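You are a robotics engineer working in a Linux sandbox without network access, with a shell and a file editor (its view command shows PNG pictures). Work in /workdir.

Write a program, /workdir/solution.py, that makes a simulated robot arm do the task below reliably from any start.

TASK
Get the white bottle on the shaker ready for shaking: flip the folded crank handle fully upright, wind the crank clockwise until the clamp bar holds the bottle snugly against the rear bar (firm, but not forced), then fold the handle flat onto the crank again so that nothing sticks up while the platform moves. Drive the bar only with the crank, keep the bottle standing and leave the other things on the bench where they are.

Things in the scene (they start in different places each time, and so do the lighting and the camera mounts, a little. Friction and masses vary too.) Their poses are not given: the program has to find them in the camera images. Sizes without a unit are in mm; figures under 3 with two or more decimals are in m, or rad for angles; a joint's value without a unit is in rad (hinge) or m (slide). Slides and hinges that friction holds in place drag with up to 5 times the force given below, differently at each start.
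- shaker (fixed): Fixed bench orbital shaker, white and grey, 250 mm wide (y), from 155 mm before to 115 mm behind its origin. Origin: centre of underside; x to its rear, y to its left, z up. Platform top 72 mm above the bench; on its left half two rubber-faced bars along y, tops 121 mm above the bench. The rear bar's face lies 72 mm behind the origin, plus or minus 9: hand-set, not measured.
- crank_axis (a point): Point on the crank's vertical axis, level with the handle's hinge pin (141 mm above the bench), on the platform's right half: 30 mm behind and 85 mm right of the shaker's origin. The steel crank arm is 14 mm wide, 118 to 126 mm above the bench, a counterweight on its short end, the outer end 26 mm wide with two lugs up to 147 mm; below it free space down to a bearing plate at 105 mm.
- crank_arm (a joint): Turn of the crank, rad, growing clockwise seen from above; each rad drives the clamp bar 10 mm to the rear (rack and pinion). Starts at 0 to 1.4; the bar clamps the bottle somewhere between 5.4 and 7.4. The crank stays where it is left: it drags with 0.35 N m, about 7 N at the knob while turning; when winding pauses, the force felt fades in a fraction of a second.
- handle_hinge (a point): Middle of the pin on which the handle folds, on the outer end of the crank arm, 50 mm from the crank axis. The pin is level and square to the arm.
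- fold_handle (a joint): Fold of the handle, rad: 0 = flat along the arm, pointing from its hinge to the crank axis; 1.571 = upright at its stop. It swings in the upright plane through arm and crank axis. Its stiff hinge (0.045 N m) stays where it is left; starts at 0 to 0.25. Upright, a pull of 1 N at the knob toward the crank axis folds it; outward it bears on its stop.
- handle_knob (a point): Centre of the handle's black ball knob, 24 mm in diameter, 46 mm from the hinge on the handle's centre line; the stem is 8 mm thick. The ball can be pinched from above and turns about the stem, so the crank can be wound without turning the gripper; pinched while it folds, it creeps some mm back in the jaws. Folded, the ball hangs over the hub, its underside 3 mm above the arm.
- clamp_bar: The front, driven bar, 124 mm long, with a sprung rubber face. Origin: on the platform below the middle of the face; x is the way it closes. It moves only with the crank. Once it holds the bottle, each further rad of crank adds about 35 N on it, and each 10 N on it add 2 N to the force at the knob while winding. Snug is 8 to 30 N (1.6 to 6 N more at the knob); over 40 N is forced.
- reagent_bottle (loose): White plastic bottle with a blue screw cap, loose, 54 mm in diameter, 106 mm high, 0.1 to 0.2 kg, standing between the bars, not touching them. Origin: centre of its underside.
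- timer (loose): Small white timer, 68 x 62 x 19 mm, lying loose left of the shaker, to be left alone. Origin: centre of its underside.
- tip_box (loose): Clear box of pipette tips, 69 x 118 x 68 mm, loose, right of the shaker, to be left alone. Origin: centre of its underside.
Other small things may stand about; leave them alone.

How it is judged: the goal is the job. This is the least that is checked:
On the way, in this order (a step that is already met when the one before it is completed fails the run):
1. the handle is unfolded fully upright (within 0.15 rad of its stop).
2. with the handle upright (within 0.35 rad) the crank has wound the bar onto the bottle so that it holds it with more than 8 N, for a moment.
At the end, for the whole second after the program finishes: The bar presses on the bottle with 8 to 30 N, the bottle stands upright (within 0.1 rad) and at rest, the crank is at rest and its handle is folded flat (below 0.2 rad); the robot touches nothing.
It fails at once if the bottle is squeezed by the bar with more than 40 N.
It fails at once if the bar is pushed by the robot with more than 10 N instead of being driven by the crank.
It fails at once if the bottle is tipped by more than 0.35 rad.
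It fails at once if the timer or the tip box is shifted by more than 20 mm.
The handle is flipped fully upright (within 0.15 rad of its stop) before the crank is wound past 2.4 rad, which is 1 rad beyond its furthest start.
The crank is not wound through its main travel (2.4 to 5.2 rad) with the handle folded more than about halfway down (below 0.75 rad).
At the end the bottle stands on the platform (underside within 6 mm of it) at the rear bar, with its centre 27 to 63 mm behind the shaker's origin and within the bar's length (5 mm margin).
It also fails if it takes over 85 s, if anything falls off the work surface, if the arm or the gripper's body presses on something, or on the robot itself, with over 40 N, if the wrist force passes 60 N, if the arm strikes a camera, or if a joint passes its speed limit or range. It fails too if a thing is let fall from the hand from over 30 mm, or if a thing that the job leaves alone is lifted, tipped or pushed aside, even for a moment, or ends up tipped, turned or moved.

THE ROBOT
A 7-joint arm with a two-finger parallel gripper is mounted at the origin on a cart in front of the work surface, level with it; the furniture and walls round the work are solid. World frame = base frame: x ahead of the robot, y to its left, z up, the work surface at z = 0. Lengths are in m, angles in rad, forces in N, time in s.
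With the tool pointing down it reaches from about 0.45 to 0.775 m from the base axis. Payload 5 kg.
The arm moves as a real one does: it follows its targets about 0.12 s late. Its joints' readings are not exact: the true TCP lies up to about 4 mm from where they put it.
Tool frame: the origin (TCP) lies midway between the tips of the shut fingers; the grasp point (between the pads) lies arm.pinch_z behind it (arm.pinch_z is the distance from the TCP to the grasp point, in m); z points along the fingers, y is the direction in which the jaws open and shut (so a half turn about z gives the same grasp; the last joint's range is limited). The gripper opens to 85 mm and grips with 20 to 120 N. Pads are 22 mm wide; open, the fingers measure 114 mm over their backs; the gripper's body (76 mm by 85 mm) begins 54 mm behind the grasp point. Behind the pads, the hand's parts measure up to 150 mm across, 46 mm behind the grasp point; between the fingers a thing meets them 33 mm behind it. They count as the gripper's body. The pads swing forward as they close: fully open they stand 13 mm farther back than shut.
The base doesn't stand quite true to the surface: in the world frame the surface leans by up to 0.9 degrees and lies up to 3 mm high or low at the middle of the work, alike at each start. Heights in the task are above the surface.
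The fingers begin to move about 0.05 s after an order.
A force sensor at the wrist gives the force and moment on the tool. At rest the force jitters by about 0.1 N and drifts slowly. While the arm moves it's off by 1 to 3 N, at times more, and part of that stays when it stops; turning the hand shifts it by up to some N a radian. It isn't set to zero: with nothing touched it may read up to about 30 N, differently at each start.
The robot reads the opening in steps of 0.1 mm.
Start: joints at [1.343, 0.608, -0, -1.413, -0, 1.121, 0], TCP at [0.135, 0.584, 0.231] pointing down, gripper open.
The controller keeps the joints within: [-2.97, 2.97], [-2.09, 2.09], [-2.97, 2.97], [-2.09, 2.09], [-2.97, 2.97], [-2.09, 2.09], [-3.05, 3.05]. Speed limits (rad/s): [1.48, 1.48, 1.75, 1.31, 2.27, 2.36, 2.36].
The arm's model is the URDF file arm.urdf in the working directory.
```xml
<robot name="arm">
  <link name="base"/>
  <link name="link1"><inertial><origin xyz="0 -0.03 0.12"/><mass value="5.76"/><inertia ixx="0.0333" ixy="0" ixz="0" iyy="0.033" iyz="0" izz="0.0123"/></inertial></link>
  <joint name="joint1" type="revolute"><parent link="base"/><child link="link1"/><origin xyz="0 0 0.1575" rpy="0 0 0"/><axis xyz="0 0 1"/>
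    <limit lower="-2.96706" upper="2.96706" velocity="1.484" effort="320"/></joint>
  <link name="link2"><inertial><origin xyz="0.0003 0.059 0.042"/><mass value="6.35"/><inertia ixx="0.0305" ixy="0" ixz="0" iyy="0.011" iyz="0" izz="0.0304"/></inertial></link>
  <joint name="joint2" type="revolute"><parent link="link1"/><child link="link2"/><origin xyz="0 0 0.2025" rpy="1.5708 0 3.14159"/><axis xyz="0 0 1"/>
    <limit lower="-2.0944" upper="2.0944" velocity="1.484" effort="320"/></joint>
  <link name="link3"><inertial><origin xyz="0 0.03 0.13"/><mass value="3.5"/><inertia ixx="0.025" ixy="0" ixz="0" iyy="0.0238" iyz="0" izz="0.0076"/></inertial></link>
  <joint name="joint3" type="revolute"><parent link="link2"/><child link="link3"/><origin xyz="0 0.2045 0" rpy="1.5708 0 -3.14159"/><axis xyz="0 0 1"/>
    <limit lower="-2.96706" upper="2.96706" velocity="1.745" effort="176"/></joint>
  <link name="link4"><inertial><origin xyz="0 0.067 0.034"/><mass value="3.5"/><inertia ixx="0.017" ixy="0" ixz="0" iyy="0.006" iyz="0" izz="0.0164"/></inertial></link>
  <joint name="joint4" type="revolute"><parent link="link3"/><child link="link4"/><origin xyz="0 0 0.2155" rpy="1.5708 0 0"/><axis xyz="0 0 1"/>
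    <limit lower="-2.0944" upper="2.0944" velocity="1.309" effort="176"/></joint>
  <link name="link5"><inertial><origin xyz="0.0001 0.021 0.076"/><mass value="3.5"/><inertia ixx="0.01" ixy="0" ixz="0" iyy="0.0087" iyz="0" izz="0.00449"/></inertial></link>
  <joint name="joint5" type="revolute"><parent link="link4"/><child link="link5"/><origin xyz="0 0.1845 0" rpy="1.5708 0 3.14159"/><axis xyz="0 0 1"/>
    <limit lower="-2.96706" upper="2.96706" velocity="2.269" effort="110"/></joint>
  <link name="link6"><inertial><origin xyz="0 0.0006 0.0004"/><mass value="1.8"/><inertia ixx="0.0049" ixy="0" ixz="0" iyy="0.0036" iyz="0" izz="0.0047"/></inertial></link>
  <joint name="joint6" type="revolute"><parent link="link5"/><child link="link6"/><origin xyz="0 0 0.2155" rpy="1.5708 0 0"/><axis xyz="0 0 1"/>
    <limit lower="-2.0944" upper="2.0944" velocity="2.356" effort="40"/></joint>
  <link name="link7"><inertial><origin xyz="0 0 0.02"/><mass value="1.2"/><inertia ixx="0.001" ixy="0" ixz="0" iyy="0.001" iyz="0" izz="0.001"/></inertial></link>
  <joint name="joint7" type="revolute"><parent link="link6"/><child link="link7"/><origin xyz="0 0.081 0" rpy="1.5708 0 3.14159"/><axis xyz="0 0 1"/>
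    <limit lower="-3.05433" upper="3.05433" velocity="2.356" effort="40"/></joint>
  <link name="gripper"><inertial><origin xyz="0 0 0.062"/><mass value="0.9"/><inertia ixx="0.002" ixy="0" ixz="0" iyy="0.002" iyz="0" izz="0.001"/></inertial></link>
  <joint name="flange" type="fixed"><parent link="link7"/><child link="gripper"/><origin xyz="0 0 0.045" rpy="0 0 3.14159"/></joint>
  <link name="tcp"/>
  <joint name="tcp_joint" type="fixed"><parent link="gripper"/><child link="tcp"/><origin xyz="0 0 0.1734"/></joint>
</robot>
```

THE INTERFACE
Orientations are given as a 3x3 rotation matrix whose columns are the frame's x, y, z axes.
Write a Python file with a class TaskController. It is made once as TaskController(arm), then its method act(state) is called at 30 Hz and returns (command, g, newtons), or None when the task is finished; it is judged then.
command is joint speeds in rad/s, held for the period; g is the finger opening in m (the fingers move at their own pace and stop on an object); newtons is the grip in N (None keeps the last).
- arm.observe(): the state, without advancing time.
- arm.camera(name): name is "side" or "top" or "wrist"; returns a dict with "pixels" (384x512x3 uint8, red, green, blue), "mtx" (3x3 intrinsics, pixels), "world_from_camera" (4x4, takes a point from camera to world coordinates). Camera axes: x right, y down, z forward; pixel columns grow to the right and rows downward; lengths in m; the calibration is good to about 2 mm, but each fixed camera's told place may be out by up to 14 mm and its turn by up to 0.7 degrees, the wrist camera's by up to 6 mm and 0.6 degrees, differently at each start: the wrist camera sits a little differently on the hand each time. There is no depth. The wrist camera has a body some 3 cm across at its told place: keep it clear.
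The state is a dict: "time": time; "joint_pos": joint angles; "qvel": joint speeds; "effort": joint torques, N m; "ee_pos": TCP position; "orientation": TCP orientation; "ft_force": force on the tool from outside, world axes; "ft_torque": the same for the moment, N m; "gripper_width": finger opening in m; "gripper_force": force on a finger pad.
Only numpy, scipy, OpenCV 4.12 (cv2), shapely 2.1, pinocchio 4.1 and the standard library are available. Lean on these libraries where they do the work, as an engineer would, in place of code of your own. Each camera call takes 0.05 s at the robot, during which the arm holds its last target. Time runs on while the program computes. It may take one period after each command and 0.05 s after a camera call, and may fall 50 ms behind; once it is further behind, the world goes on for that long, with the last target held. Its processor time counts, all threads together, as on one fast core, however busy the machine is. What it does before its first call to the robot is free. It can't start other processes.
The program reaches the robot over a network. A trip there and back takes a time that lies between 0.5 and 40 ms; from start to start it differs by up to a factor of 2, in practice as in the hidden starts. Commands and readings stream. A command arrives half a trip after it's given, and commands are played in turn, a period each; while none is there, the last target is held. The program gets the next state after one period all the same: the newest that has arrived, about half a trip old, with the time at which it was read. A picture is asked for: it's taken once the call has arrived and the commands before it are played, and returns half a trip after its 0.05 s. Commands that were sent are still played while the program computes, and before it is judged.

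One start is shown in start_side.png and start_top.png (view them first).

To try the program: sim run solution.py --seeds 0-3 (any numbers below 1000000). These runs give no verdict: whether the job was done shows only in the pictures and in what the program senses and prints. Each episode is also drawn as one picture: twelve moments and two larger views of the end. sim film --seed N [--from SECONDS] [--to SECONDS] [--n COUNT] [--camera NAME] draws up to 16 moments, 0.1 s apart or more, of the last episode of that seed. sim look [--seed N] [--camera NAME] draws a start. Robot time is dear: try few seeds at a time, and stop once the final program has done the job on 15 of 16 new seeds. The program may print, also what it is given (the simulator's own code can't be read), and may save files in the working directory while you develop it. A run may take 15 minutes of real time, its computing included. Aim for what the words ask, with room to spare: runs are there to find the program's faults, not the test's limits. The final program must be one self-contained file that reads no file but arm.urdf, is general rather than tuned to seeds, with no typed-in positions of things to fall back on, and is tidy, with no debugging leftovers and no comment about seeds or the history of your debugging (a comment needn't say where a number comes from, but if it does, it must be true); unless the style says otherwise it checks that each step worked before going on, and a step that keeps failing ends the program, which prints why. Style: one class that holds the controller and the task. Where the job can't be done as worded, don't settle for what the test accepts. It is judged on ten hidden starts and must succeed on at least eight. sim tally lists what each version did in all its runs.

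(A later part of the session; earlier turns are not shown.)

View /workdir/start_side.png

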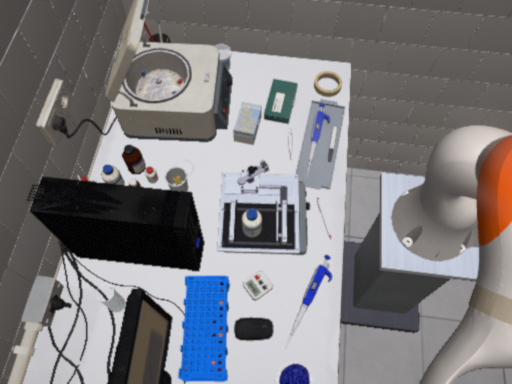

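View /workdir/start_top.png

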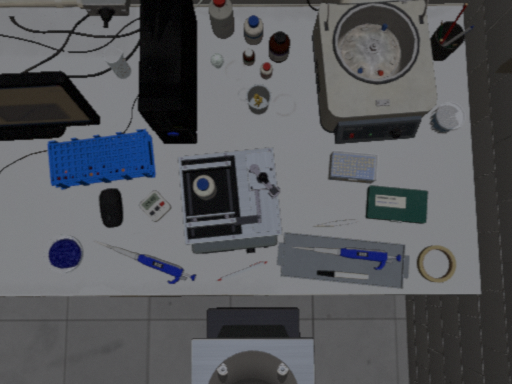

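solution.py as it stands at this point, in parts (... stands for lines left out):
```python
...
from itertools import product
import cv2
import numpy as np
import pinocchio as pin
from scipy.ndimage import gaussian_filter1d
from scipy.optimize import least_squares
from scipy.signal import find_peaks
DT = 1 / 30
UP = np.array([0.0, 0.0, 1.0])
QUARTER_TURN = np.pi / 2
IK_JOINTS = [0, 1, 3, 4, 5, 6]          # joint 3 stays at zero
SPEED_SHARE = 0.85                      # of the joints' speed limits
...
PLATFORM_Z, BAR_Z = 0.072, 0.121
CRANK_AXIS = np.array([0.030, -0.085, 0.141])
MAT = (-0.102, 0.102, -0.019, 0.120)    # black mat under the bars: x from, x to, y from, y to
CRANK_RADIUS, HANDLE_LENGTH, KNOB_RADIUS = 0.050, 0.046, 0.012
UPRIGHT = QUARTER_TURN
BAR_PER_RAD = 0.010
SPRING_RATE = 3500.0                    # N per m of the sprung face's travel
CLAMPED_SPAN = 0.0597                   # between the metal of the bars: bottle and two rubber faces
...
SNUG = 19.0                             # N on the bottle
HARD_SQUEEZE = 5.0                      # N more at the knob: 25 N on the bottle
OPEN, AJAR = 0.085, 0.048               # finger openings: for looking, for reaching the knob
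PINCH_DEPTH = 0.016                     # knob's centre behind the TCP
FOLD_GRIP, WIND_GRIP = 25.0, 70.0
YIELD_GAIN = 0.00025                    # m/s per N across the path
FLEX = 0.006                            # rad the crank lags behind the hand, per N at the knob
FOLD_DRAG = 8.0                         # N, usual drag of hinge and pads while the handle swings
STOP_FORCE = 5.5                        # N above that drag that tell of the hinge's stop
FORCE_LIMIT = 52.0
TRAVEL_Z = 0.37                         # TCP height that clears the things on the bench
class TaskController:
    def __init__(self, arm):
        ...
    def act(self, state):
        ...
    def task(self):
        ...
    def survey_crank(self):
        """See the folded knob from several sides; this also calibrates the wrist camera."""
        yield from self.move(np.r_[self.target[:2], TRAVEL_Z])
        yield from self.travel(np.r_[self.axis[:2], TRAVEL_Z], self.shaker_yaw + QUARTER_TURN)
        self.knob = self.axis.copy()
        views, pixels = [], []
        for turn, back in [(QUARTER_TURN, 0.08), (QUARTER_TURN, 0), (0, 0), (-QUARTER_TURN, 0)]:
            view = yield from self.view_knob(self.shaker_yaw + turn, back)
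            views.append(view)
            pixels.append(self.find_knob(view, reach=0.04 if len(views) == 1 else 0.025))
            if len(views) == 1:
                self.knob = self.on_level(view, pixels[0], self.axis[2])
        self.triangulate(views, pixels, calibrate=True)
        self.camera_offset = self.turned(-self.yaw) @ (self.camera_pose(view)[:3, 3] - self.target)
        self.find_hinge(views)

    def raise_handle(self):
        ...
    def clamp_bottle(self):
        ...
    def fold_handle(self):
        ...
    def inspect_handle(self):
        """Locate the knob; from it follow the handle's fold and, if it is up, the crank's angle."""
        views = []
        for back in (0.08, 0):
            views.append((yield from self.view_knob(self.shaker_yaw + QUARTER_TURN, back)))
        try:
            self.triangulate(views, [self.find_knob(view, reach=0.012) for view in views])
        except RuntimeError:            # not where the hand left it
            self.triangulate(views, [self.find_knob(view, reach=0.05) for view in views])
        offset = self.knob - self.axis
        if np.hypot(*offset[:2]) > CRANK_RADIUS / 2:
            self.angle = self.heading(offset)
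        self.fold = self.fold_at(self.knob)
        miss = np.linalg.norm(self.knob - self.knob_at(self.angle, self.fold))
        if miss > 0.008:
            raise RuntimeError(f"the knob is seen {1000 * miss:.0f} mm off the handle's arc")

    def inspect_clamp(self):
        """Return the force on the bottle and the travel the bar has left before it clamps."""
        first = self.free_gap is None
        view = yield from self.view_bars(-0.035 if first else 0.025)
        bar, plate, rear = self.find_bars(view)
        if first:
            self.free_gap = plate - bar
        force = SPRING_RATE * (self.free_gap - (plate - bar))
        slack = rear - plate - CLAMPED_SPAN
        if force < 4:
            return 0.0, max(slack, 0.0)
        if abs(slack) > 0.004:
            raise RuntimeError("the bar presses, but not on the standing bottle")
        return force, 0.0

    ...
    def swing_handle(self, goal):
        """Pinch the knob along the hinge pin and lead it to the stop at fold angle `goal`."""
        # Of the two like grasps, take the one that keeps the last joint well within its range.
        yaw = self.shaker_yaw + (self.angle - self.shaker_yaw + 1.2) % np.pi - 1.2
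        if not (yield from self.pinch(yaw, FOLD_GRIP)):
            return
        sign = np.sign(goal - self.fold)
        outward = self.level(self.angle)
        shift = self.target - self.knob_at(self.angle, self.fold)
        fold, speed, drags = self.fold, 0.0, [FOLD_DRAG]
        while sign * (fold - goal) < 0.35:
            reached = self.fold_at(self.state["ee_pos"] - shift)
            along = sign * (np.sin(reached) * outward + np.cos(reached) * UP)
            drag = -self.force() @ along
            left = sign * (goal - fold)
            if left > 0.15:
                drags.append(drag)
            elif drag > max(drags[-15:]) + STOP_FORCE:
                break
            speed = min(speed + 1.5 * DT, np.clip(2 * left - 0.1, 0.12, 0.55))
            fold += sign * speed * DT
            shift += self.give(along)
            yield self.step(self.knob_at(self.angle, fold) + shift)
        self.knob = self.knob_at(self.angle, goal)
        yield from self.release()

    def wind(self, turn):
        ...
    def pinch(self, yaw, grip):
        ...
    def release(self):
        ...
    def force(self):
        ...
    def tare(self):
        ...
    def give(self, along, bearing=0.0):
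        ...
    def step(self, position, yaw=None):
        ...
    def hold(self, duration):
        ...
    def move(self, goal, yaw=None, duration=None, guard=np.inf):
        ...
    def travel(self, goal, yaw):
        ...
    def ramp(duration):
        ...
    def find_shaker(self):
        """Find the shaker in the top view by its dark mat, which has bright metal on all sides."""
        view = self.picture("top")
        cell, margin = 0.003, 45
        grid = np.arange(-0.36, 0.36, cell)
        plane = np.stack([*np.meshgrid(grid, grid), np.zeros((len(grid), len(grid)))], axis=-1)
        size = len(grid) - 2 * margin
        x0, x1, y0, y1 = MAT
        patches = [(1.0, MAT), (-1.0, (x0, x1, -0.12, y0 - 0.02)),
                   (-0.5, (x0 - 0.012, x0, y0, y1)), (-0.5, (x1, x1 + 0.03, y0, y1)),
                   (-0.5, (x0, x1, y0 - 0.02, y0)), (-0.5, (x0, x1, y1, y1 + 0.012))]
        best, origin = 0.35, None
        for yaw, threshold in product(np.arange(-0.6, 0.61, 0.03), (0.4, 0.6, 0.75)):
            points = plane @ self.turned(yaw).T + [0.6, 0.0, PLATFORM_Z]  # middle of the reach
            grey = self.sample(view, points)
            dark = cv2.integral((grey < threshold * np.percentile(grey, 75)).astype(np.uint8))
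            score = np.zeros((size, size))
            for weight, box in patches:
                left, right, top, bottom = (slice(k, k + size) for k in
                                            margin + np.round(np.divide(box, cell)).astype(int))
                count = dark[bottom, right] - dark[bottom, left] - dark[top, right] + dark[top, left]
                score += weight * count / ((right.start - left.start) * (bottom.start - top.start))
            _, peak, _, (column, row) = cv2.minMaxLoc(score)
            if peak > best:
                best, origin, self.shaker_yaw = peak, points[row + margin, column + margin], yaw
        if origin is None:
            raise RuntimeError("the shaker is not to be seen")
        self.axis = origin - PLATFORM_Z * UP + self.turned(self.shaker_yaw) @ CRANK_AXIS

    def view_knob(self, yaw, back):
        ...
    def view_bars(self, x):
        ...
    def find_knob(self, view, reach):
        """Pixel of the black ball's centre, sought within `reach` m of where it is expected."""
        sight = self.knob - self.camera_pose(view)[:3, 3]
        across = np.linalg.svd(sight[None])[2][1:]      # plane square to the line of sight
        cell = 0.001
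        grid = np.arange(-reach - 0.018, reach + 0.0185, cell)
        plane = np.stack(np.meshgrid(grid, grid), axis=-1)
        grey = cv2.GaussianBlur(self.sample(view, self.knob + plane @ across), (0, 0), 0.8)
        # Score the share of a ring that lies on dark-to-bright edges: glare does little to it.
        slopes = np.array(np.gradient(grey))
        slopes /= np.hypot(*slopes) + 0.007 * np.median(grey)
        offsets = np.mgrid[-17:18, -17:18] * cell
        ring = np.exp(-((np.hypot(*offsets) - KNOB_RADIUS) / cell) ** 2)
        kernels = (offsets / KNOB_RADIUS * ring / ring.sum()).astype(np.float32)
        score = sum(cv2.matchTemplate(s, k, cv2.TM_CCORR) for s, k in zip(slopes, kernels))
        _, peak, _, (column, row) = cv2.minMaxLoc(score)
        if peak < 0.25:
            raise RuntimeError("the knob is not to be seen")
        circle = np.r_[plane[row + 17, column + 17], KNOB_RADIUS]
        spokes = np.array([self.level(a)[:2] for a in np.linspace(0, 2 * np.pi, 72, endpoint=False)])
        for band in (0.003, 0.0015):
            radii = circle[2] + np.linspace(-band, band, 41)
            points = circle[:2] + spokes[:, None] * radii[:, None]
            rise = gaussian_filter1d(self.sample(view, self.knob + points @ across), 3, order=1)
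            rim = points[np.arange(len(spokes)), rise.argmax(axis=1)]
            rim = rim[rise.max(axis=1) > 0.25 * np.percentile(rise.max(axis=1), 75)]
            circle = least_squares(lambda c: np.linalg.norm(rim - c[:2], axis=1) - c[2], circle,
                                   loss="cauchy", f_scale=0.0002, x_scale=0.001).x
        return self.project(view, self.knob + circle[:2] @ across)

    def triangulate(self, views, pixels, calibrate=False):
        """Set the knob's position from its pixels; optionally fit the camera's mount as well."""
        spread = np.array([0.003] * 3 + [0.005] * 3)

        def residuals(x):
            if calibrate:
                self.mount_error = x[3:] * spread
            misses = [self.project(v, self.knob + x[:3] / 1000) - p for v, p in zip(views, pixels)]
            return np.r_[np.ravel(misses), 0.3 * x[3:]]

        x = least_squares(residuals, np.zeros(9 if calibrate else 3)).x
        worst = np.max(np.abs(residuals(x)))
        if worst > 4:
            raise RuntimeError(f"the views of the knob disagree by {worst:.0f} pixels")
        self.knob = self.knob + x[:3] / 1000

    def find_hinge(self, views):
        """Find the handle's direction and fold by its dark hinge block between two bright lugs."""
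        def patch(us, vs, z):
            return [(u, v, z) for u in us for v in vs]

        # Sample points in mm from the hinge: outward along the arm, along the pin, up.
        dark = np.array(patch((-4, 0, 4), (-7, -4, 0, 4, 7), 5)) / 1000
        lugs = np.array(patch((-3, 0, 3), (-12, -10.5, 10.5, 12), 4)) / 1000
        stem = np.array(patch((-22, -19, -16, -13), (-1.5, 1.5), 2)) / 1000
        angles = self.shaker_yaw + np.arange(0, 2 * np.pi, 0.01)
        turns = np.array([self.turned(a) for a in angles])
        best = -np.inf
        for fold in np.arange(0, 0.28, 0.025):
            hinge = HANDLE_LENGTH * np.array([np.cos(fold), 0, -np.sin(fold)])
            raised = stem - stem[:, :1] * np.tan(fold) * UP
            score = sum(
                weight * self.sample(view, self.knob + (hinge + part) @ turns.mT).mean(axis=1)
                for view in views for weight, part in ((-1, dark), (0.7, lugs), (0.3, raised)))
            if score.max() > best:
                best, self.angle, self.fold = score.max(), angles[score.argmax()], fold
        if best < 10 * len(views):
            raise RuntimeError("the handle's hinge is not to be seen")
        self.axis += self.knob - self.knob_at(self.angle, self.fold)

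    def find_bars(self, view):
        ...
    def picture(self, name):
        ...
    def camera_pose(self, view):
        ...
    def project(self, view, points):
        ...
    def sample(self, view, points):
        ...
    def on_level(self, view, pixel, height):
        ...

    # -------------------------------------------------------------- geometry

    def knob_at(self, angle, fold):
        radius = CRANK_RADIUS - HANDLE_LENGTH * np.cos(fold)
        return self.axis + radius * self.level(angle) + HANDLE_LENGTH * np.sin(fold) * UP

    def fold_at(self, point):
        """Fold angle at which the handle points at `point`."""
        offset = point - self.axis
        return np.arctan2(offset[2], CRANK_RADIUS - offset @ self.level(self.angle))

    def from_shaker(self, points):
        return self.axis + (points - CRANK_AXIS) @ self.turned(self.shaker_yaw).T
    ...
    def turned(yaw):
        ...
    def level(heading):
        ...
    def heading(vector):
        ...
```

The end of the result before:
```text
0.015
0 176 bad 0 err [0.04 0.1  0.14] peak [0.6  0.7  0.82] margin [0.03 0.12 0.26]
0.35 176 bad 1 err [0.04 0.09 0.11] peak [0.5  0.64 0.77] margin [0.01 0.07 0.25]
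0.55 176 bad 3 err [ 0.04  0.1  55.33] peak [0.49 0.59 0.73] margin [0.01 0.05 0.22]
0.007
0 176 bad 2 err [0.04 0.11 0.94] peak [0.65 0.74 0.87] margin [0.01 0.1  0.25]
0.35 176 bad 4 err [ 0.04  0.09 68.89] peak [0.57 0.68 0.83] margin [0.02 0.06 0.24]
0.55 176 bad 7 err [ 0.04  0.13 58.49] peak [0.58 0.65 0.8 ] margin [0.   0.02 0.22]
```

```bash
cd /workdir; python - <<'E'
s=open('solution.py').read()
a=s.index("        # Score the share of a ring"); b=s.index("        _, peak, _, (column, row) = cv2.minMaxLoc(score)\n        if peak < 0.25")
s=s[:a]+'''        # Seek a ring of dark-to-bright edges with few edges inside it: glare does little to that.
        slopes = np.array(np.gradient(grey))
        slopes /= np.hypot(*slopes) + 0.025 * np.median(grey)
        offsets = np.mgrid[-17:18, -17:18] * cell
        ring, inside = (np.exp(-((np.hypot(*offsets) - r) / cell) ** 2) for r in (KNOB_RADIUS, 0.008))
        kernels = [*(offsets / KNOB_RADIUS * ring / ring.sum()), -0.6 * inside / inside.sum()]
        score = sum(cv2.matchTemplate(image, kernel.astype(np.float32), cv2.TM_CCORR)
                    for image, kernel in zip([*slopes, np.hypot(*slopes)], kernels))
'''+s[b:]
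open('solution.py','w').write(s)
E
python dev/off6.py | grep -A2 bad
```

```text
0 176 bad 0 err [0.04 0.11 0.14] peak [0.36 0.48 0.62] margin [0.13 0.19 0.4 ]
0.35 176 bad 0 err [0.04 0.09 0.11] peak [0.29 0.44 0.57] margin [0.07 0.15 0.36]
 bars [[0.   0.05 0.1 ]
 [0.   0.05 0.05]] hinge [0.01 0.02]
0.55 176 bad 0 err [0.04 0.1  0.13] peak [0.26 0.39 0.52] margin [0.01 0.12 0.32]
 bars [[0.   0.1  0.1 ]
 [0.   0.05 0.1 ]] hinge [0.01 0.02]
```

```bash
cd /workdir; python - <<'E'
s=open('solution.py').read()
def rep(a,b):
    global s
    assert s.count(a)==1,a
    s=s.replace(a,b)
rep("if peak < 0.25:","if peak < 0.2:")
rep("0.0597","0.0594")
a=s.index("        try:\n            self.triangulate"); b=s.index("    def inspect_clamp")
s=s[:a]+'''        try:
            self.locate_handle(views, reach=0.012)
        except RuntimeError:            # not where the hand left it
            self.locate_handle(views, reach=0.05)

'''+s[b:]
rep('''"""Locate the knob; from it follow the handle's fold and, if it is up, the crank's angle."""
        views = []''','''"""Look at the knob from two places to learn how the handle stands."""
        views = []''')
rep('''    def find_hinge(''','''    def locate_handle(self, views, reach):
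        """Find the knob; from it follow the handle's fold and, if it is up, the crank's angle."""
        knob = self.triangulate(views, [self.find_knob(view, reach) for view in views])
        offset = knob - self.axis
        angle = self.heading(offset) if np.hypot(*offset[:2]) > CRANK_RADIUS / 2 else self.angle
        fold = self.fold_at(knob, angle)
        miss = np.linalg.norm(knob - self.knob_at(angle, fold))
        if miss > 0.008:
            raise RuntimeError(f"the knob is seen {1000 * miss:.0f} mm off the handle's arc")
        self.knob, self.angle, self.fold = knob, angle, fold

    def find_hinge(''')
rep("        self.knob = self.knob + x[:3] / 1000\n","        return self.knob + x[:3] / 1000\n")
rep("Set the knob's position from its pixels","The knob's position from its pixels")
rep("        self.triangulate(views, pixels, calibrate=True)","        self.knob = self.triangulate(views, pixels, calibrate=True)")
rep('self.fold_at(self.state["ee_pos"] - shift)','self.fold_at(self.state["ee_pos"] - shift, self.angle)')
rep('''    def fold_at(self, point):
        """Fold angle at which the handle points at `point`."""''','''    def fold_at(self, point, angle):
        """Fold at which the handle points at `point`, with the crank arm at heading `angle`."""''')
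rep("CRANK_RADIUS - offset @ self.level(self.angle))","CRANK_RADIUS - offset @ self.level(angle))")
rep("# Sample points in mm from the hinge: outward along the arm, along the pin, up.","# Sample points in mm from the hinge: outward along the arm, along the pin, up.")
open('solution.py','w').write(s)
E
sed -n '/def give/,$p' solution.py; sim run solution.py --seeds 106; sim run solution.py --seeds 300-307 | grep -v drawn
```

```text
    def give(self, along, bearing=0.0):
        """One period's yielding to the force square to `along`, less a wanted bearing force."""
        force = self.force()
        if np.linalg.norm(force) > FORCE_LIMIT:
            raise RuntimeError("the knob resists too hard")
        return YIELD_GAIN * DT * (force - (force @ along) * along - bearing)

    # ---------------------------------------------------------------- motion

    def step(self, position, yaw=None):
        """Joint speeds that take the TCP to `position`, pointing down, in one period."""
        self.target = np.array(position)
        self.yaw = self.yaw if yaw is None else yaw
        wanted = self.turned(self.yaw) @ np.diag([1.0, -1.0, -1.0])
        q = self.q.copy()
        for _ in range(3):
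            jacobian = pin.computeFrameJacobian(
                self.model, self.data, q, self.tcp_frame, pin.LOCAL_WORLD_ALIGNED)
            pose = pin.updateFramePlacement(self.model, self.data, self.tcp_frame)
            error = np.r_[self.target - pose.translation, pin.log3(wanted @ pose.rotation.T)]
            q[IK_JOINTS] += np.linalg.solve(jacobian[:, IK_JOINTS], error)
        if np.any(np.abs(q) > self.model.upperPositionLimit - 0.02):
            raise RuntimeError("the pose is out of the arm's reach")
        speeds = (q - self.q) / DT
        speeds /= max(1.0, np.max(np.abs(speeds) / self.model.velocityLimit) / SPEED_SHARE)
        self.q += speeds * DT
        return speeds

    def hold(self, duration):
        for _ in range(round(duration / DT)):
            yield self.step(self.target)

    def move(self, goal, yaw=None, duration=None, guard=np.inf):
        """Straight move. Returns False if a touch of more than `guard` N cut it short."""
        start, start_yaw = self.target, self.yaw
        turn = 0.0 if yaw is None else yaw - start_yaw
        if duration is None:
            duration = max(0.3 + np.linalg.norm(goal - start) / 0.25, 0.15 + abs(turn) / 1.4)
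        for share in self.ramp(duration):
            if np.linalg.norm(self.force()) > guard:
                return False
            yield self.step(start + share * (goal - start), start_yaw + share * turn)
        return True

    def travel(self, goal, yaw):
        """Move round the base, which keeps the hand over the front of the bench."""
        start, end = (np.array([np.hypot(*p[:2]), self.heading(p), p[2], a])
                      for p, a in ((self.target, self.yaw), (goal, yaw)))
        for share in self.ramp(0.5 + np.max(np.abs(end - start)) / 0.85):
            radius, bearing, height, heading = start + share * (end - start)
            yield self.step(radius * self.level(bearing) + height * UP, heading)

    @staticmethod
    def ramp(duration):
        share = np.linspace(0, 1, round(duration / DT) + 1)[1:]
        return share ** 2 * (3 - 2 * share)

    # ------------------------------------------------------------ perception

    def find_shaker(self):
        """Find the shaker in the top view by its dark mat, which has bright metal on all sides."""
        view = self.picture("top")
        cell, margin = 0.003, 45
        grid = np.arange(-0.36, 0.36, cell)
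        plane = np.stack([*np.meshgrid(grid, grid), np.zeros((len(grid), len(grid)))], axis=-1)
        size = len(grid) - 2 * margin
        x0, x1, y0, y1 = MAT
        patches = [(1.0, MAT), (-1.0, (x0, x1, -0.12, y0 - 0.02)),
                   (-0.5, (x0 - 0.012, x0, y0, y1)), (-0.5, (x1, x1 + 0.03, y0, y1)),
                   (-0.5, (x0, x1, y0 - 0.02, y0)), (-0.5, (x0, x1, y1, y1 + 0.012))]
        best, origin = 0.35, None
        for yaw, threshold in product(np.arange(-0.6, 0.61, 0.03), (0.4, 0.6, 0.75)):
            points = plane @ self.turned(yaw).T + [0.6, 0.0, PLATFORM_Z]  # middle of the reach
            grey = self.sample(view, points)
            dark = cv2.integral((grey < threshold * np.percentile(grey, 75)).astype(np.uint8))
            score = np.zeros((size, size))
            for weight, box in patches:
                left, right, top, bottom = (slice(k, k + size) for k in
                                            margin + np.round(np.divide(box, cell)).astype(int))
                count = dark[bottom, right] - dark[bottom, left] - dark[top, right] + dark[top, left]
                score += weight * count / ((right.start - left.start) * (bottom.start - top.start))
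            _, peak, _, (column, row) = cv2.minMaxLoc(score)
            if peak > best:
                best, origin, self.shaker_yaw = peak, points[row + margin, column + margin], yaw
        if origin is None:
            raise RuntimeError("the shaker is not to be seen")
        self.axis = origin - PLATFORM_Z * UP + self.turned(self.shaker_yaw) @ CRANK_AXIS

    def view_knob(self, yaw, back):
        """Look with the hand over the knob, or `back` m from there, away from the camera's side."""
        yield from self.move(self.knob + 0.075 * UP - back * self.level(yaw), yaw)
        yield from self.hold(0.2)
        return self.picture("wrist")

    def view_bars(self, x):
        """Look from straight above the bars' right ends, at `x` in the shaker's frame."""
        yaw = self.shaker_yaw + QUARTER_TURN
        camera = self.from_shaker(np.array([x, 0.025, 0.385]))
        yield from self.move(camera - self.turned(yaw) @ self.camera_offset, yaw)
        yield from self.hold(0.25)
        return self.picture("wrist")

    def find_knob(self, view, reach):
        """Pixel of the black ball's centre, sought within `reach` m of where it is expected."""
        sight = self.knob - self.camera_pose(view)[:3, 3]
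        across = np.linalg.svd(sight[None])[2][1:]      # plane square to the line of sight
        cell = 0.001
        grid = np.arange(-reach - 0.018, reach + 0.0185, cell)
        plane = np.stack(np.meshgrid(grid, grid), axis=-1)
        grey = cv2.GaussianBlur(self.sample(view, self.knob + plane @ across), (0, 0), 0.8)
        # Seek a ring of dark-to-bright edges with few edges inside it: glare does little to that.
        slopes = np.array(np.gradient(grey))
        slopes /= np.hypot(*slopes) + 0.025 * np.median(grey)
        offsets = np.mgrid[-17:18, -17:18] * cell
        ring, inside = (np.exp(-((np.hypot(*offsets) - r) / cell) ** 2) for r in (KNOB_RADIUS, 0.008))
        kernels = [*(offsets / KNOB_RADIUS * ring / ring.sum()), -0.6 * inside / inside.sum()]
        score = sum(cv2.matchTemplate(image, kernel.astype(np.float32), cv2.TM_CCORR)
                    for image, kernel in zip([*slopes, np.hypot(*slopes)], kernels))
        _, peak, _, (column, row) = cv2.minMaxLoc(score)
        if peak < 0.2:
            raise RuntimeError("the knob is not to be seen")
        circle = np.r_[plane[row + 17, column + 17], KNOB_RADIUS]
        spokes = np.array([self.level(a)[:2] for a in np.linspace(0, 2 * np.pi, 72, endpoint=False)])
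        for band in (0.003, 0.0015):
            radii = circle[2] + np.linspace(-band, band, 41)
            points = circle[:2] + spokes[:, None] * radii[:, None]
            rise = gaussian_filter1d(self.sample(view, self.knob + points @ across), 3, order=1)
            rim = points[np.arange(len(spokes)), rise.argmax(axis=1)]
            rim = rim[rise.max(axis=1) > 0.25 * np.percentile(rise.max(axis=1), 75)]
            circle = least_squares(lambda c: np.linalg.norm(rim - c[:2], axis=1) - c[2], circle,
                                   loss="cauchy", f_scale=0.0002, x_scale=0.001).x
        return self.project(view, self.knob + circle[:2] @ across)

    def triangulate(self, views, pixels, calibrate=False):
        """The knob's position from its pixels; optionally fit the camera's mount as well."""
        spread = np.array([0.003] * 3 + [0.005] * 3)

        def residuals(x):
            if calibrate:
                self.mount_error = x[3:] * spread
            misses = [self.project(v, self.knob + x[:3] / 1000) - p for v, p in zip(views, pixels)]
            return np.r_[np.ravel(misses), 0.3 * x[3:]]

        x = least_squares(residuals, np.zeros(9 if calibrate else 3)).x
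        worst = np.max(np.abs(residuals(x)))
        if worst > 4:
            raise RuntimeError(f"the views of the knob disagree by {worst:.0f} pixels")
        return self.knob + x[:3] / 1000

    def locate_handle(self, views, reach):
        """Find the knob; from it follow the handle's fold and, if it is up, the crank's angle."""
        knob = self.triangulate(views, [self.find_knob(view, reach) for view in views])
        offset = knob - self.axis
        angle = self.heading(offset) if np.hypot(*offset[:2]) > CRANK_RADIUS / 2 else self.angle
        fold = self.fold_at(knob, angle)
        miss = np.linalg.norm(knob - self.knob_at(angle, fold))
        if miss > 0.008:
            raise RuntimeError(f"the knob is seen {1000 * miss:.0f} mm off the handle's arc")
        self.knob, self.angle, self.fold = knob, angle, fold

    def find_hinge(self, views):
        """Find the handle's direction and fold by its dark hinge block between two bright lugs."""
        def patch(us, vs, z):
            return [(u, v, z) for u in us for v in vs]

        # Sample points in mm from the hinge: outward along the arm, along the pin, up.
        dark = np.array(patch((-4, 0, 4), (-7, -4, 0, 4, 7), 5)) / 1000
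        lugs = np.array(patch((-3, 0, 3), (-12, -10.5, 10.5, 12), 4)) / 1000
        stem = np.array(patch((-22, -19, -16, -13), (-1.5, 1.5), 2)) / 1000
        angles = self.shaker_yaw + np.arange(0, 2 * np.pi, 0.01)
        turns = np.array([self.turned(a) for a in angles])
        best = -np.inf
        for fold in np.arange(0, 0.28, 0.025):
            hinge = HANDLE_LENGTH * np.array([np.cos(fold), 0, -np.sin(fold)])
            raised = stem - stem[:, :1] * np.tan(fold) * UP
            score = sum(
                weight * self.sample(view, self.knob + (hinge + part) @ turns.mT).mean(axis=1)
                for view in views for weight, part in ((-1, dark), (0.7, lugs), (0.3, raised)))
            if score.max() > best:
                best, self.angle, self.fold = score.max(), angles[score.argmax()], fold
        if best < 10 * len(views):
            raise RuntimeError("the handle's hinge is not to be seen")
        self.axis += self.knob - self.knob_at(self.angle, self.fold)

    def find_bars(self, view):
        """Shaker-frame x of three edges of bright tops: the clamp bar's front, the rear of its
        face plate, and the rear bar's front."""
        xs, ys = np.arange(-0.088, 0.1, 0.00005), np.arange(-0.005, 0.025, 0.001)
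        points = np.stack([*np.meshgrid(xs, ys), np.full((len(ys), len(xs)), BAR_Z)], axis=-1)
        profile = np.median(self.sample(view, self.from_shaker(points)), axis=0)
        slope = gaussian_filter1d(profile, 12, order=1)
        rises, falls = (xs[find_peaks(s, height=0.33 * slope.max())[0]] for s in (slope, -slope))
        between = 0.045                 # always between the two rubber faces
        plate = np.max(falls[falls < between], initial=-1.0)
        bar = np.min(rises[rises > plate - 0.031], initial=1.0)
        rear = np.min(rises[rises > between], initial=1.0)
        if not (0.014 < plate - bar < 0.029 and 0.056 < rear < 0.094):
            raise RuntimeError("the bars are not to be seen")
        return bar, plate, rear

    def picture(self, name):
        shot = self.arm.camera(name)
        return {"grey": shot["pixels"].max(axis=2).astype(np.float32), "mtx": shot["mtx"],
                "pose": shot["world_from_camera"]}

    def camera_pose(self, view):
        return view["pose"] @ pin.exp6(self.mount_error).homogeneous

    def project(self, view, points):
        pose = self.camera_pose(view)
        rays = (points - pose[:3, 3]) @ pose[:3, :3] @ view["mtx"].T
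        return rays[..., :2] / rays[..., 2:]

    def sample(self, view, points):
        """Brightness at a 2-D array of world points."""
        pixels = self.project(view, points).astype(np.float32)
        return cv2.remap(view["grey"], pixels, None, cv2.INTER_LINEAR, borderMode=cv2.BORDER_REPLICATE)

    def on_level(self, view, pixel, height):
        pose = self.camera_pose(view)
        ray = pose[:3, :3] @ np.linalg.solve(view["mtx"], np.r_[pixel, 1.0])
        return pose[:3, 3] + ray * (height - pose[2, 3]) / ray[2]

    # -------------------------------------------------------------- geometry

    def knob_at(self, angle, fold):
        radius = CRANK_RADIUS - HANDLE_LENGTH * np.cos(fold)
        return self.axis + radius * self.level(angle) + HANDLE_LENGTH * np.sin(fold) * UP

    def fold_at(self, point, angle):
        """Fold at which the handle points at `point`, with the crank arm at heading `angle`."""
        offset = point - self.axis
        return np.arctan2(offset[2], CRANK_RADIUS - offset @ self.level(angle))

    def from_shaker(self, points):
        return self.axis + (points - CRANK_AXIS) @ self.turned(self.shaker_yaw).T

    @staticmethod
    def turned(yaw):
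        return pin.rpy.rpyToMatrix(0.0, 0.0, yaw)

    @staticmethod
    def level(heading):
        return np.array([np.cos(heading), np.sin(heading), 0.0])

    @staticmethod
    def heading(vector):
        return np.arctan2(vector[1], vector[0])
seed 106: ran (54.63 s, 0.32 s of it while the program computed)
  peaks (forces smoothed over 0.04 s; joint_speed as a share of its limit): {'wrist_N': 14.39, 'joint_speed': 0.84}
  printed:
    done: clamp 16.1 N, handle at 0.01 rad
seed 106 drawn, picture: /workdir/pics/film_25_106.png
1 run
seed 300: ran (55.08 s, 0.31 s of it while the program computed)
  peaks (forces smoothed over 0.04 s; joint_speed as a share of its limit): {'wrist_N': 16.72, 'joint_speed': 0.84}
  printed:
    done: clamp 19.6 N, handle at 0.02 rad
seed 301: ran (52.12 s, 0.31 s of it while the program computed)
  peaks (forces smoothed over 0.04 s; joint_speed as a share of its limit): {'wrist_N': 13.74, 'joint_speed': 0.84}
  printed:
    done: clamp 17.1 N, handle at 0.00 rad
seed 302: ran (55.88 s, 0.3 s of it while the program computed)
  peaks (forces smoothed over 0.04 s; joint_speed as a share of its limit): {'wrist_N': 14.98, 'joint_speed': 0.84}
  printed:
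    done: clamp 19.2 N, handle at 0.02 rad
seed 303: ran (53.84 s, 0.33 s of it while the program computed)
  peaks (forces smoothed over 0.04 s; joint_speed as a share of its limit): {'wrist_N': 15.53, 'joint_speed': 0.84}
  printed:
    done: clamp 17.8 N, handle at 0.01 rad
seed 304: ran (54.93 s, 0.26 s of it while the program computed)
  peaks (forces smoothed over 0.04 s; joint_speed as a share of its limit): {'wrist_N': 14.04, 'joint_speed': 0.84}
  printed:
    done: clamp 20.5 N, handle at 0.01 rad
seed 305: ran (51.68 s, 0.31 s of it while the program computed)
  peaks (forces smoothed over 0.04 s; joint_speed as a share of its limit): {'wrist_N': 13.86, 'joint_speed': 0.84}
  printed:
    done: clamp 18.5 N, handle at 0.01 rad
seed 306: ran (51.98 s, 0.3 s of it while the program computed)
  peaks (forces smoothed over 0.04 s; joint_speed as a share of its limit): {'wrist_N': 13.04, 'joint_speed': 0.84}
  printed:
    done: clamp 19.4 N, handle at 0.01 rad
seed 307: ran (53.93 s, 0.32 s of it while the program computed)
  peaks (forces smoothed over 0.04 s; joint_speed as a share of its limit): {'wrist_N': 13.57, 'joint_speed': 0.84}
  printed:
    done: clamp 16.1 N, handle at -0.00 rad
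8 run
```

```bash
cd /workdir; sim run solution.py --seeds 308-315 | grep -v drawn; sim tally; python - <<'E'
import cv2,glob,numpy as np
ims=[cv2.resize(cv2.imread(glob.glob('pics/film_*_%d.png'%s)[0])[675:,:600],(440,330)) for s in range(300,316)]
cv2.imwrite('dev/a.png',np.vstack([np.hstack(ims[i:i+4]) for i in range(0,16,4)]))
ims=[]
for s in range(300,316):
    f=cv2.imread(glob.glob('pics/film_*_%d.png'%s)[0]); ims.append(np.hstack([f[20:190,100:220],f[470:640,1000:1120]]))
cv2.imwrite('dev/b.png',cv2.resize(np.vstack([np.hstack(ims[i:i+4]) for i in range(0,16,4)]),None,fx=1.8,fy=1.8))
E
sim film --seed 315 --from 9 --to 52 --n 16 --camera wrist
```

View /workdir/dev/a.png

View /workdir/dev/b.png

```text
seed 308: ran (56.28 s, 0.4 s of it while the program computed)
  peaks (forces smoothed over 0.04 s; joint_speed as a share of its limit): {'wrist_N': 15.12, 'joint_speed': 0.84}
  printed:
    done: clamp 18.0 N, handle at 0.01 rad
seed 309: ran (58.25 s, 0.34 s of it while the program computed)
  peaks (forces smoothed over 0.04 s; joint_speed as a share of its limit): {'wrist_N': 16.67, 'joint_speed': 0.84}
  printed:
    done: clamp 17.8 N, handle at 0.01 rad
seed 310: ran (55.44 s, 0.36 s of it while the program computed)
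  peaks (forces smoothed over 0.04 s; joint_speed as a share of its limit): {'wrist_N': 14.87, 'joint_speed': 0.84}
  printed:
    done: clamp 17.5 N, handle at 0.01 rad
seed 311: ran (54.06 s, 0.42 s of it while the program computed)
  peaks (forces smoothed over 0.04 s; joint_speed as a share of its limit): {'wrist_N': 14.44, 'joint_speed': 0.84}
  printed:
    done: clamp 17.5 N, handle at 0.01 rad
seed 312: ran (56.64 s, 0.3 s of it while the program computed)
  peaks (forces smoothed over 0.04 s; joint_speed as a share of its limit): {'wrist_N': 16.11, 'joint_speed': 0.84}
  printed:
    done: clamp 20.5 N, handle at 0.02 rad
seed 313: ran (52.29 s, 0.38 s of it while the program computed)
  peaks (forces smoothed over 0.04 s; joint_speed as a share of its limit): {'wrist_N': 16.06, 'joint_speed': 0.84}
  printed:
    done: clamp 16.4 N, handle at 0.01 rad
seed 314: ran (56.95 s, 0.37 s of it while the program computed)
  peaks (forces smoothed over 0.04 s; joint_speed as a share of its limit): {'wrist_N': 14.56, 'joint_speed': 0.84}
  printed:
    done: clamp 18.7 N, handle at 0.01 rad
seed 315: ran (54.87 s, 0.35 s of it while the program computed)
  peaks (forces smoothed over 0.04 s; joint_speed as a share of its limit): {'wrist_N': 15.92, 'joint_speed': 0.84}
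  printed:
    done: clamp 17.0 N, handle at 0.00 rad
8 run
version 1, dev/p0.py: 1 runs, on seeds 0; peak wrist force 0 N, highest fall 0 mm, largest shift of a thing to be left alone 0 mm
version 2, dev/p1.py: 2 runs, on seeds 0-1; peak wrist force 78 N, highest fall 0 mm, largest shift of a thing to be left alone 0 mm
version 3, dev/p1.py: 3 runs, on seeds 0-1,6; peak wrist force 2 N, highest fall 0 mm, largest shift of a thing to be left alone 0 mm
version 4, dev/dbg.py: 1 runs, on seeds 0; peak wrist force 17 N, highest fall 0 mm, largest shift of a thing to be left alone 0 mm
version 5, dev/dbg.py: 4 runs, on seeds 1-4; peak wrist force 17 N, highest fall 0 mm, largest shift of a thing to be left alone 0 mm
version 6, dev/dbg.py: 4 runs, on seeds 5-8; peak wrist force 17 N, highest fall 0 mm, largest shift of a thing to be left alone 0 mm
version 7, solution.py: 8 runs, on seeds 100-107; peak wrist force 16 N, highest fall 0 mm, largest shift of a thing to be left alone 0 mm
version 8, dev/dbg.py: 1 runs, on seeds 106; peak wrist force 12 N, highest fall 0 mm, largest shift of a thing to be left alone 0 mm
version 9, solution.py as it stands: 17 runs, on seeds 106,300-315; peak wrist force 17 N, highest fall 0 mm, largest shift of a thing to be left alone 0 mm
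picture: /workdir/pics/part_0_315.png
```

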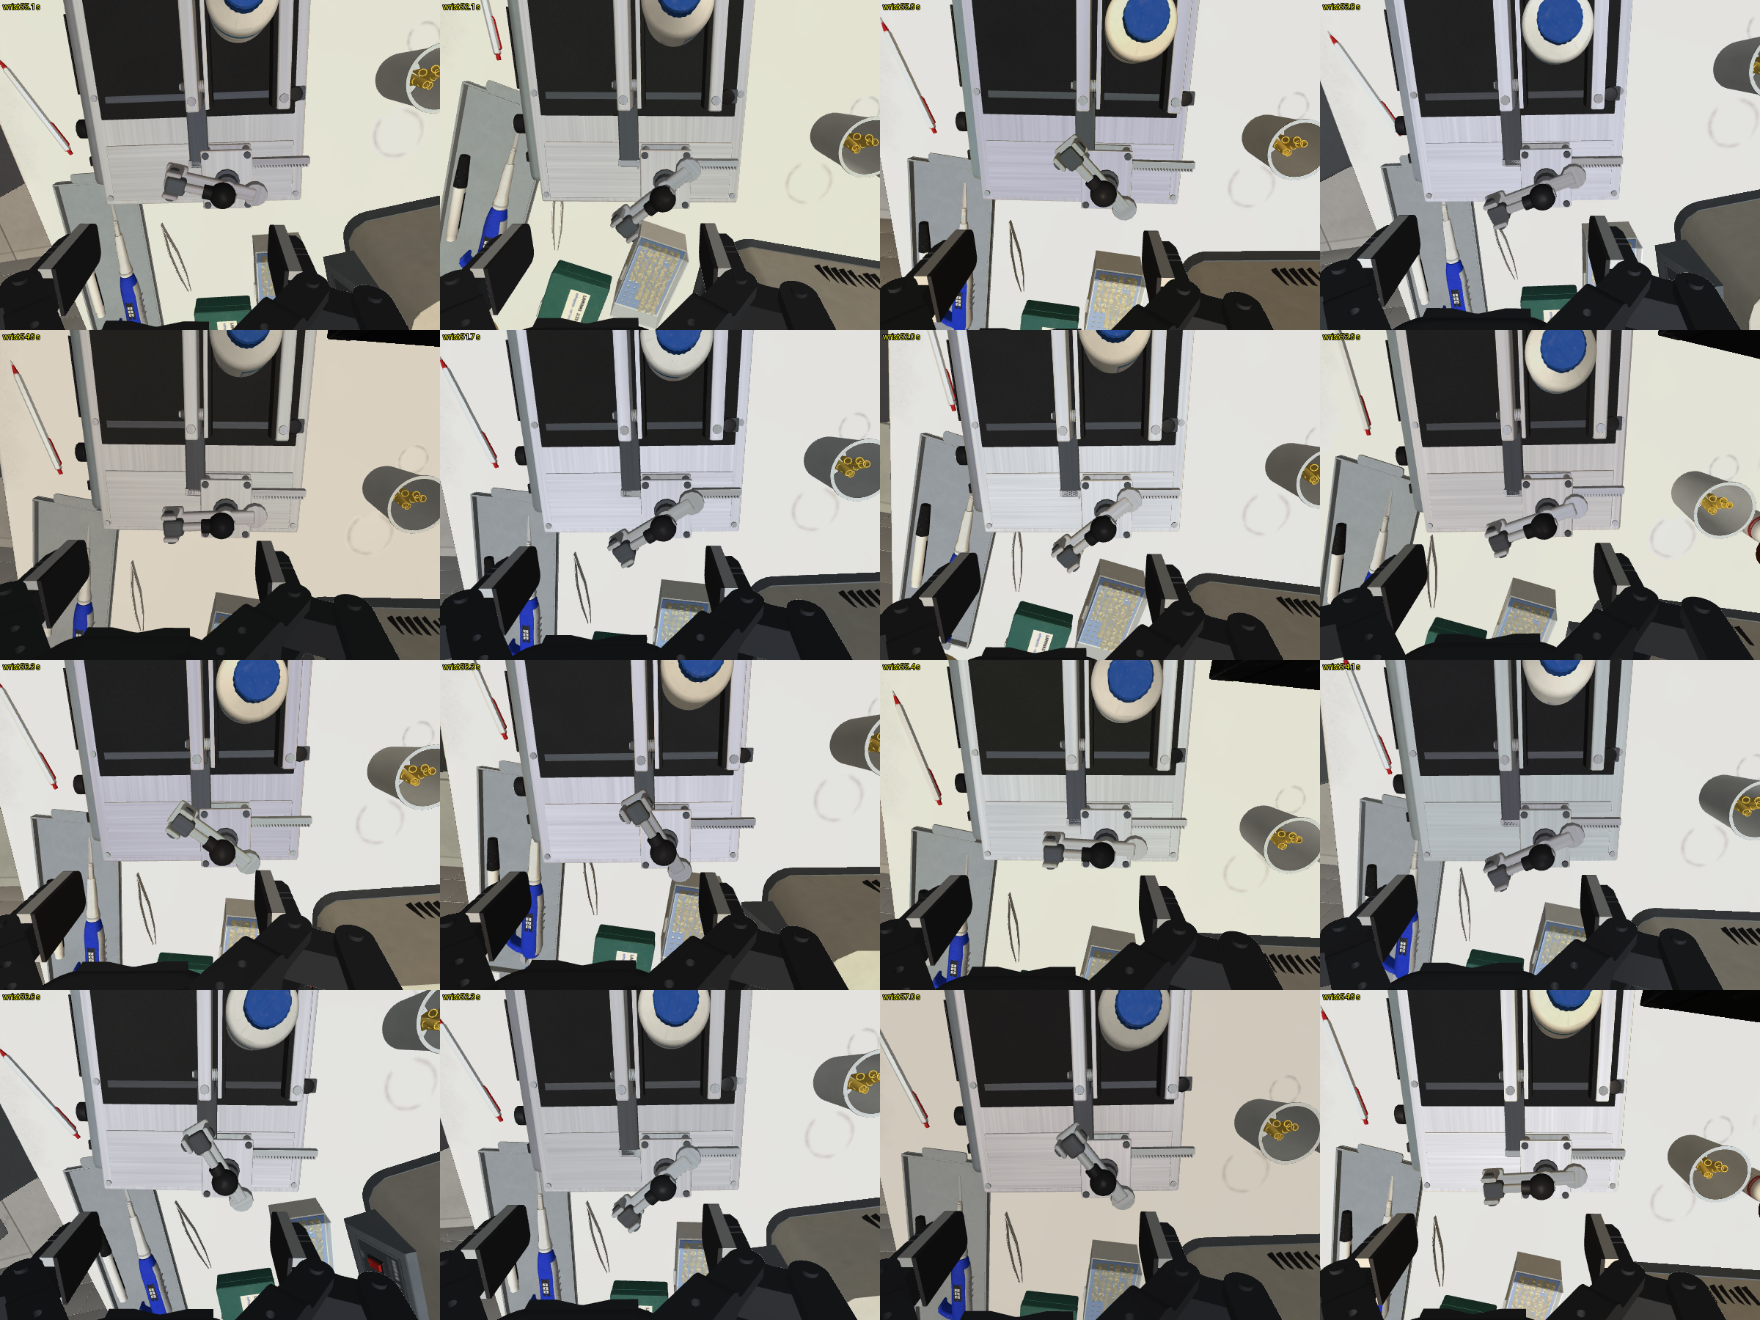

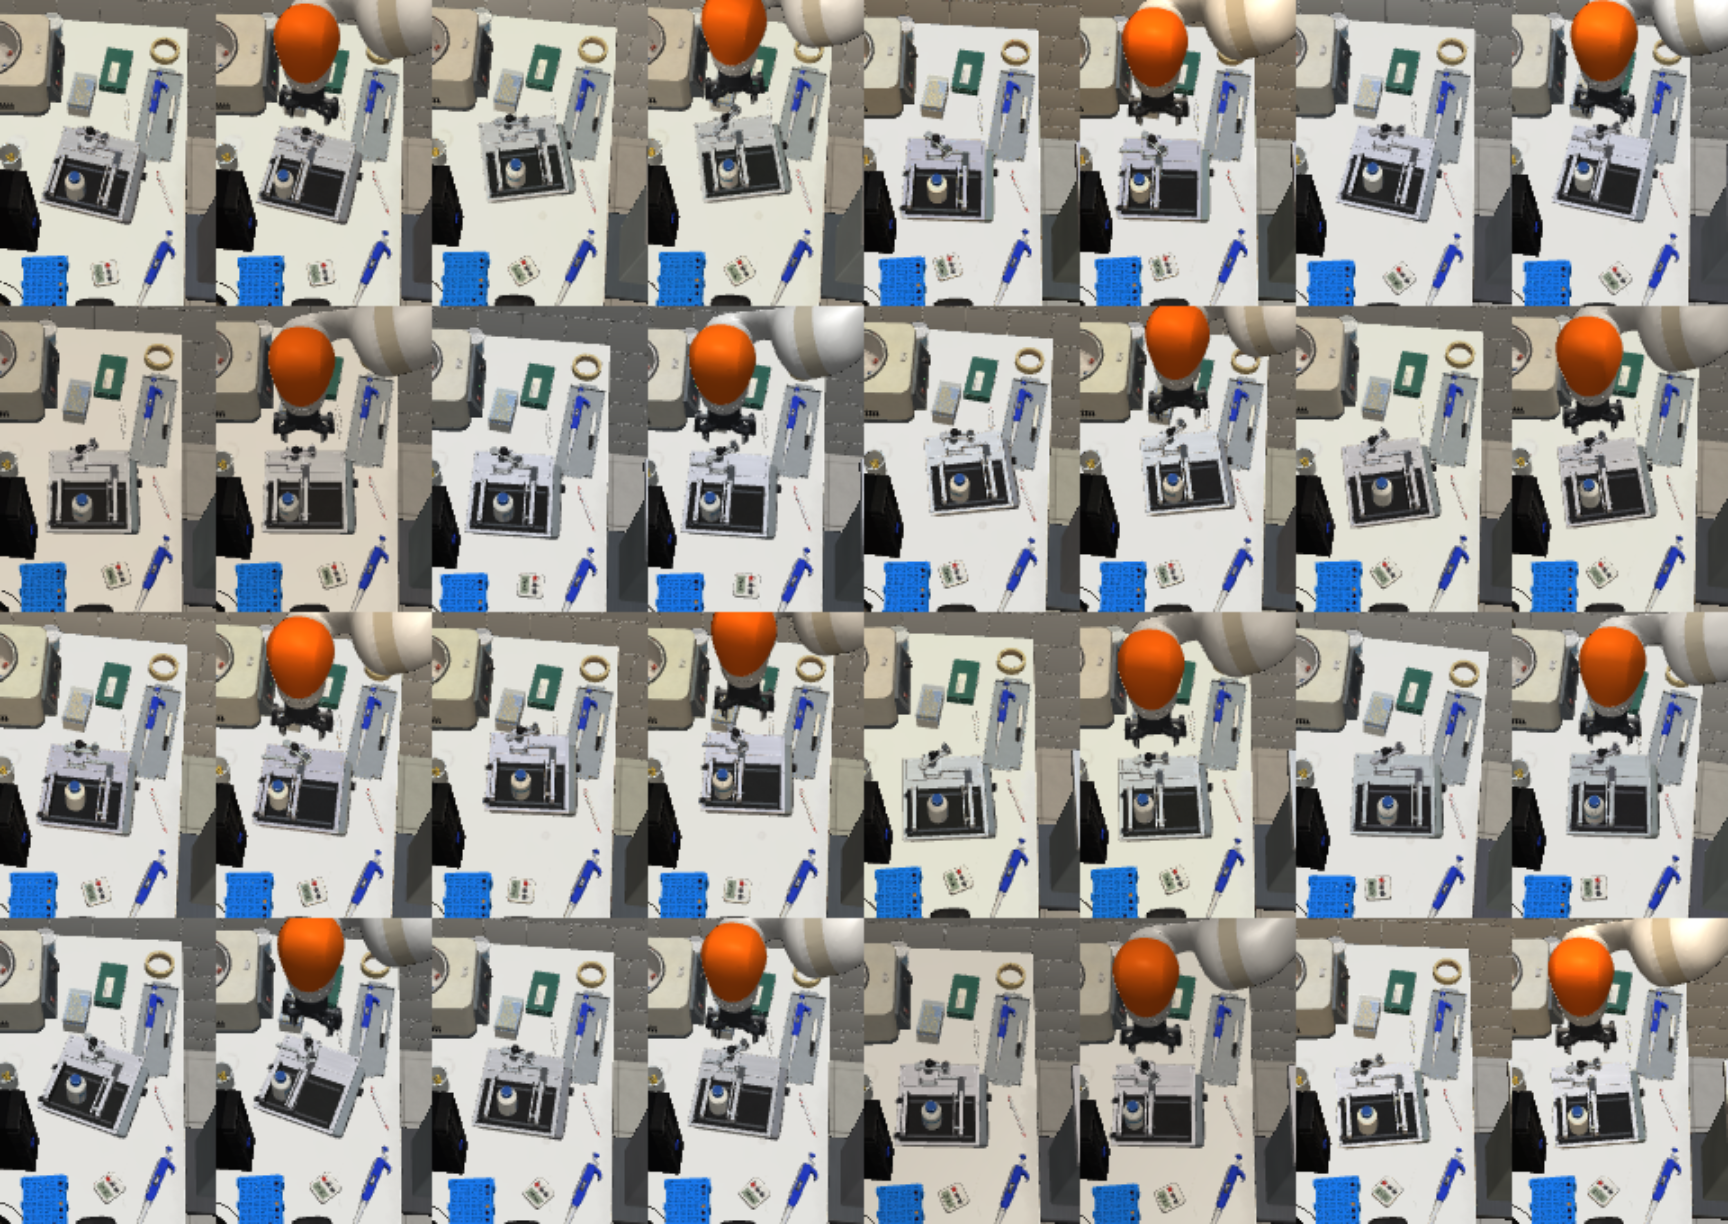

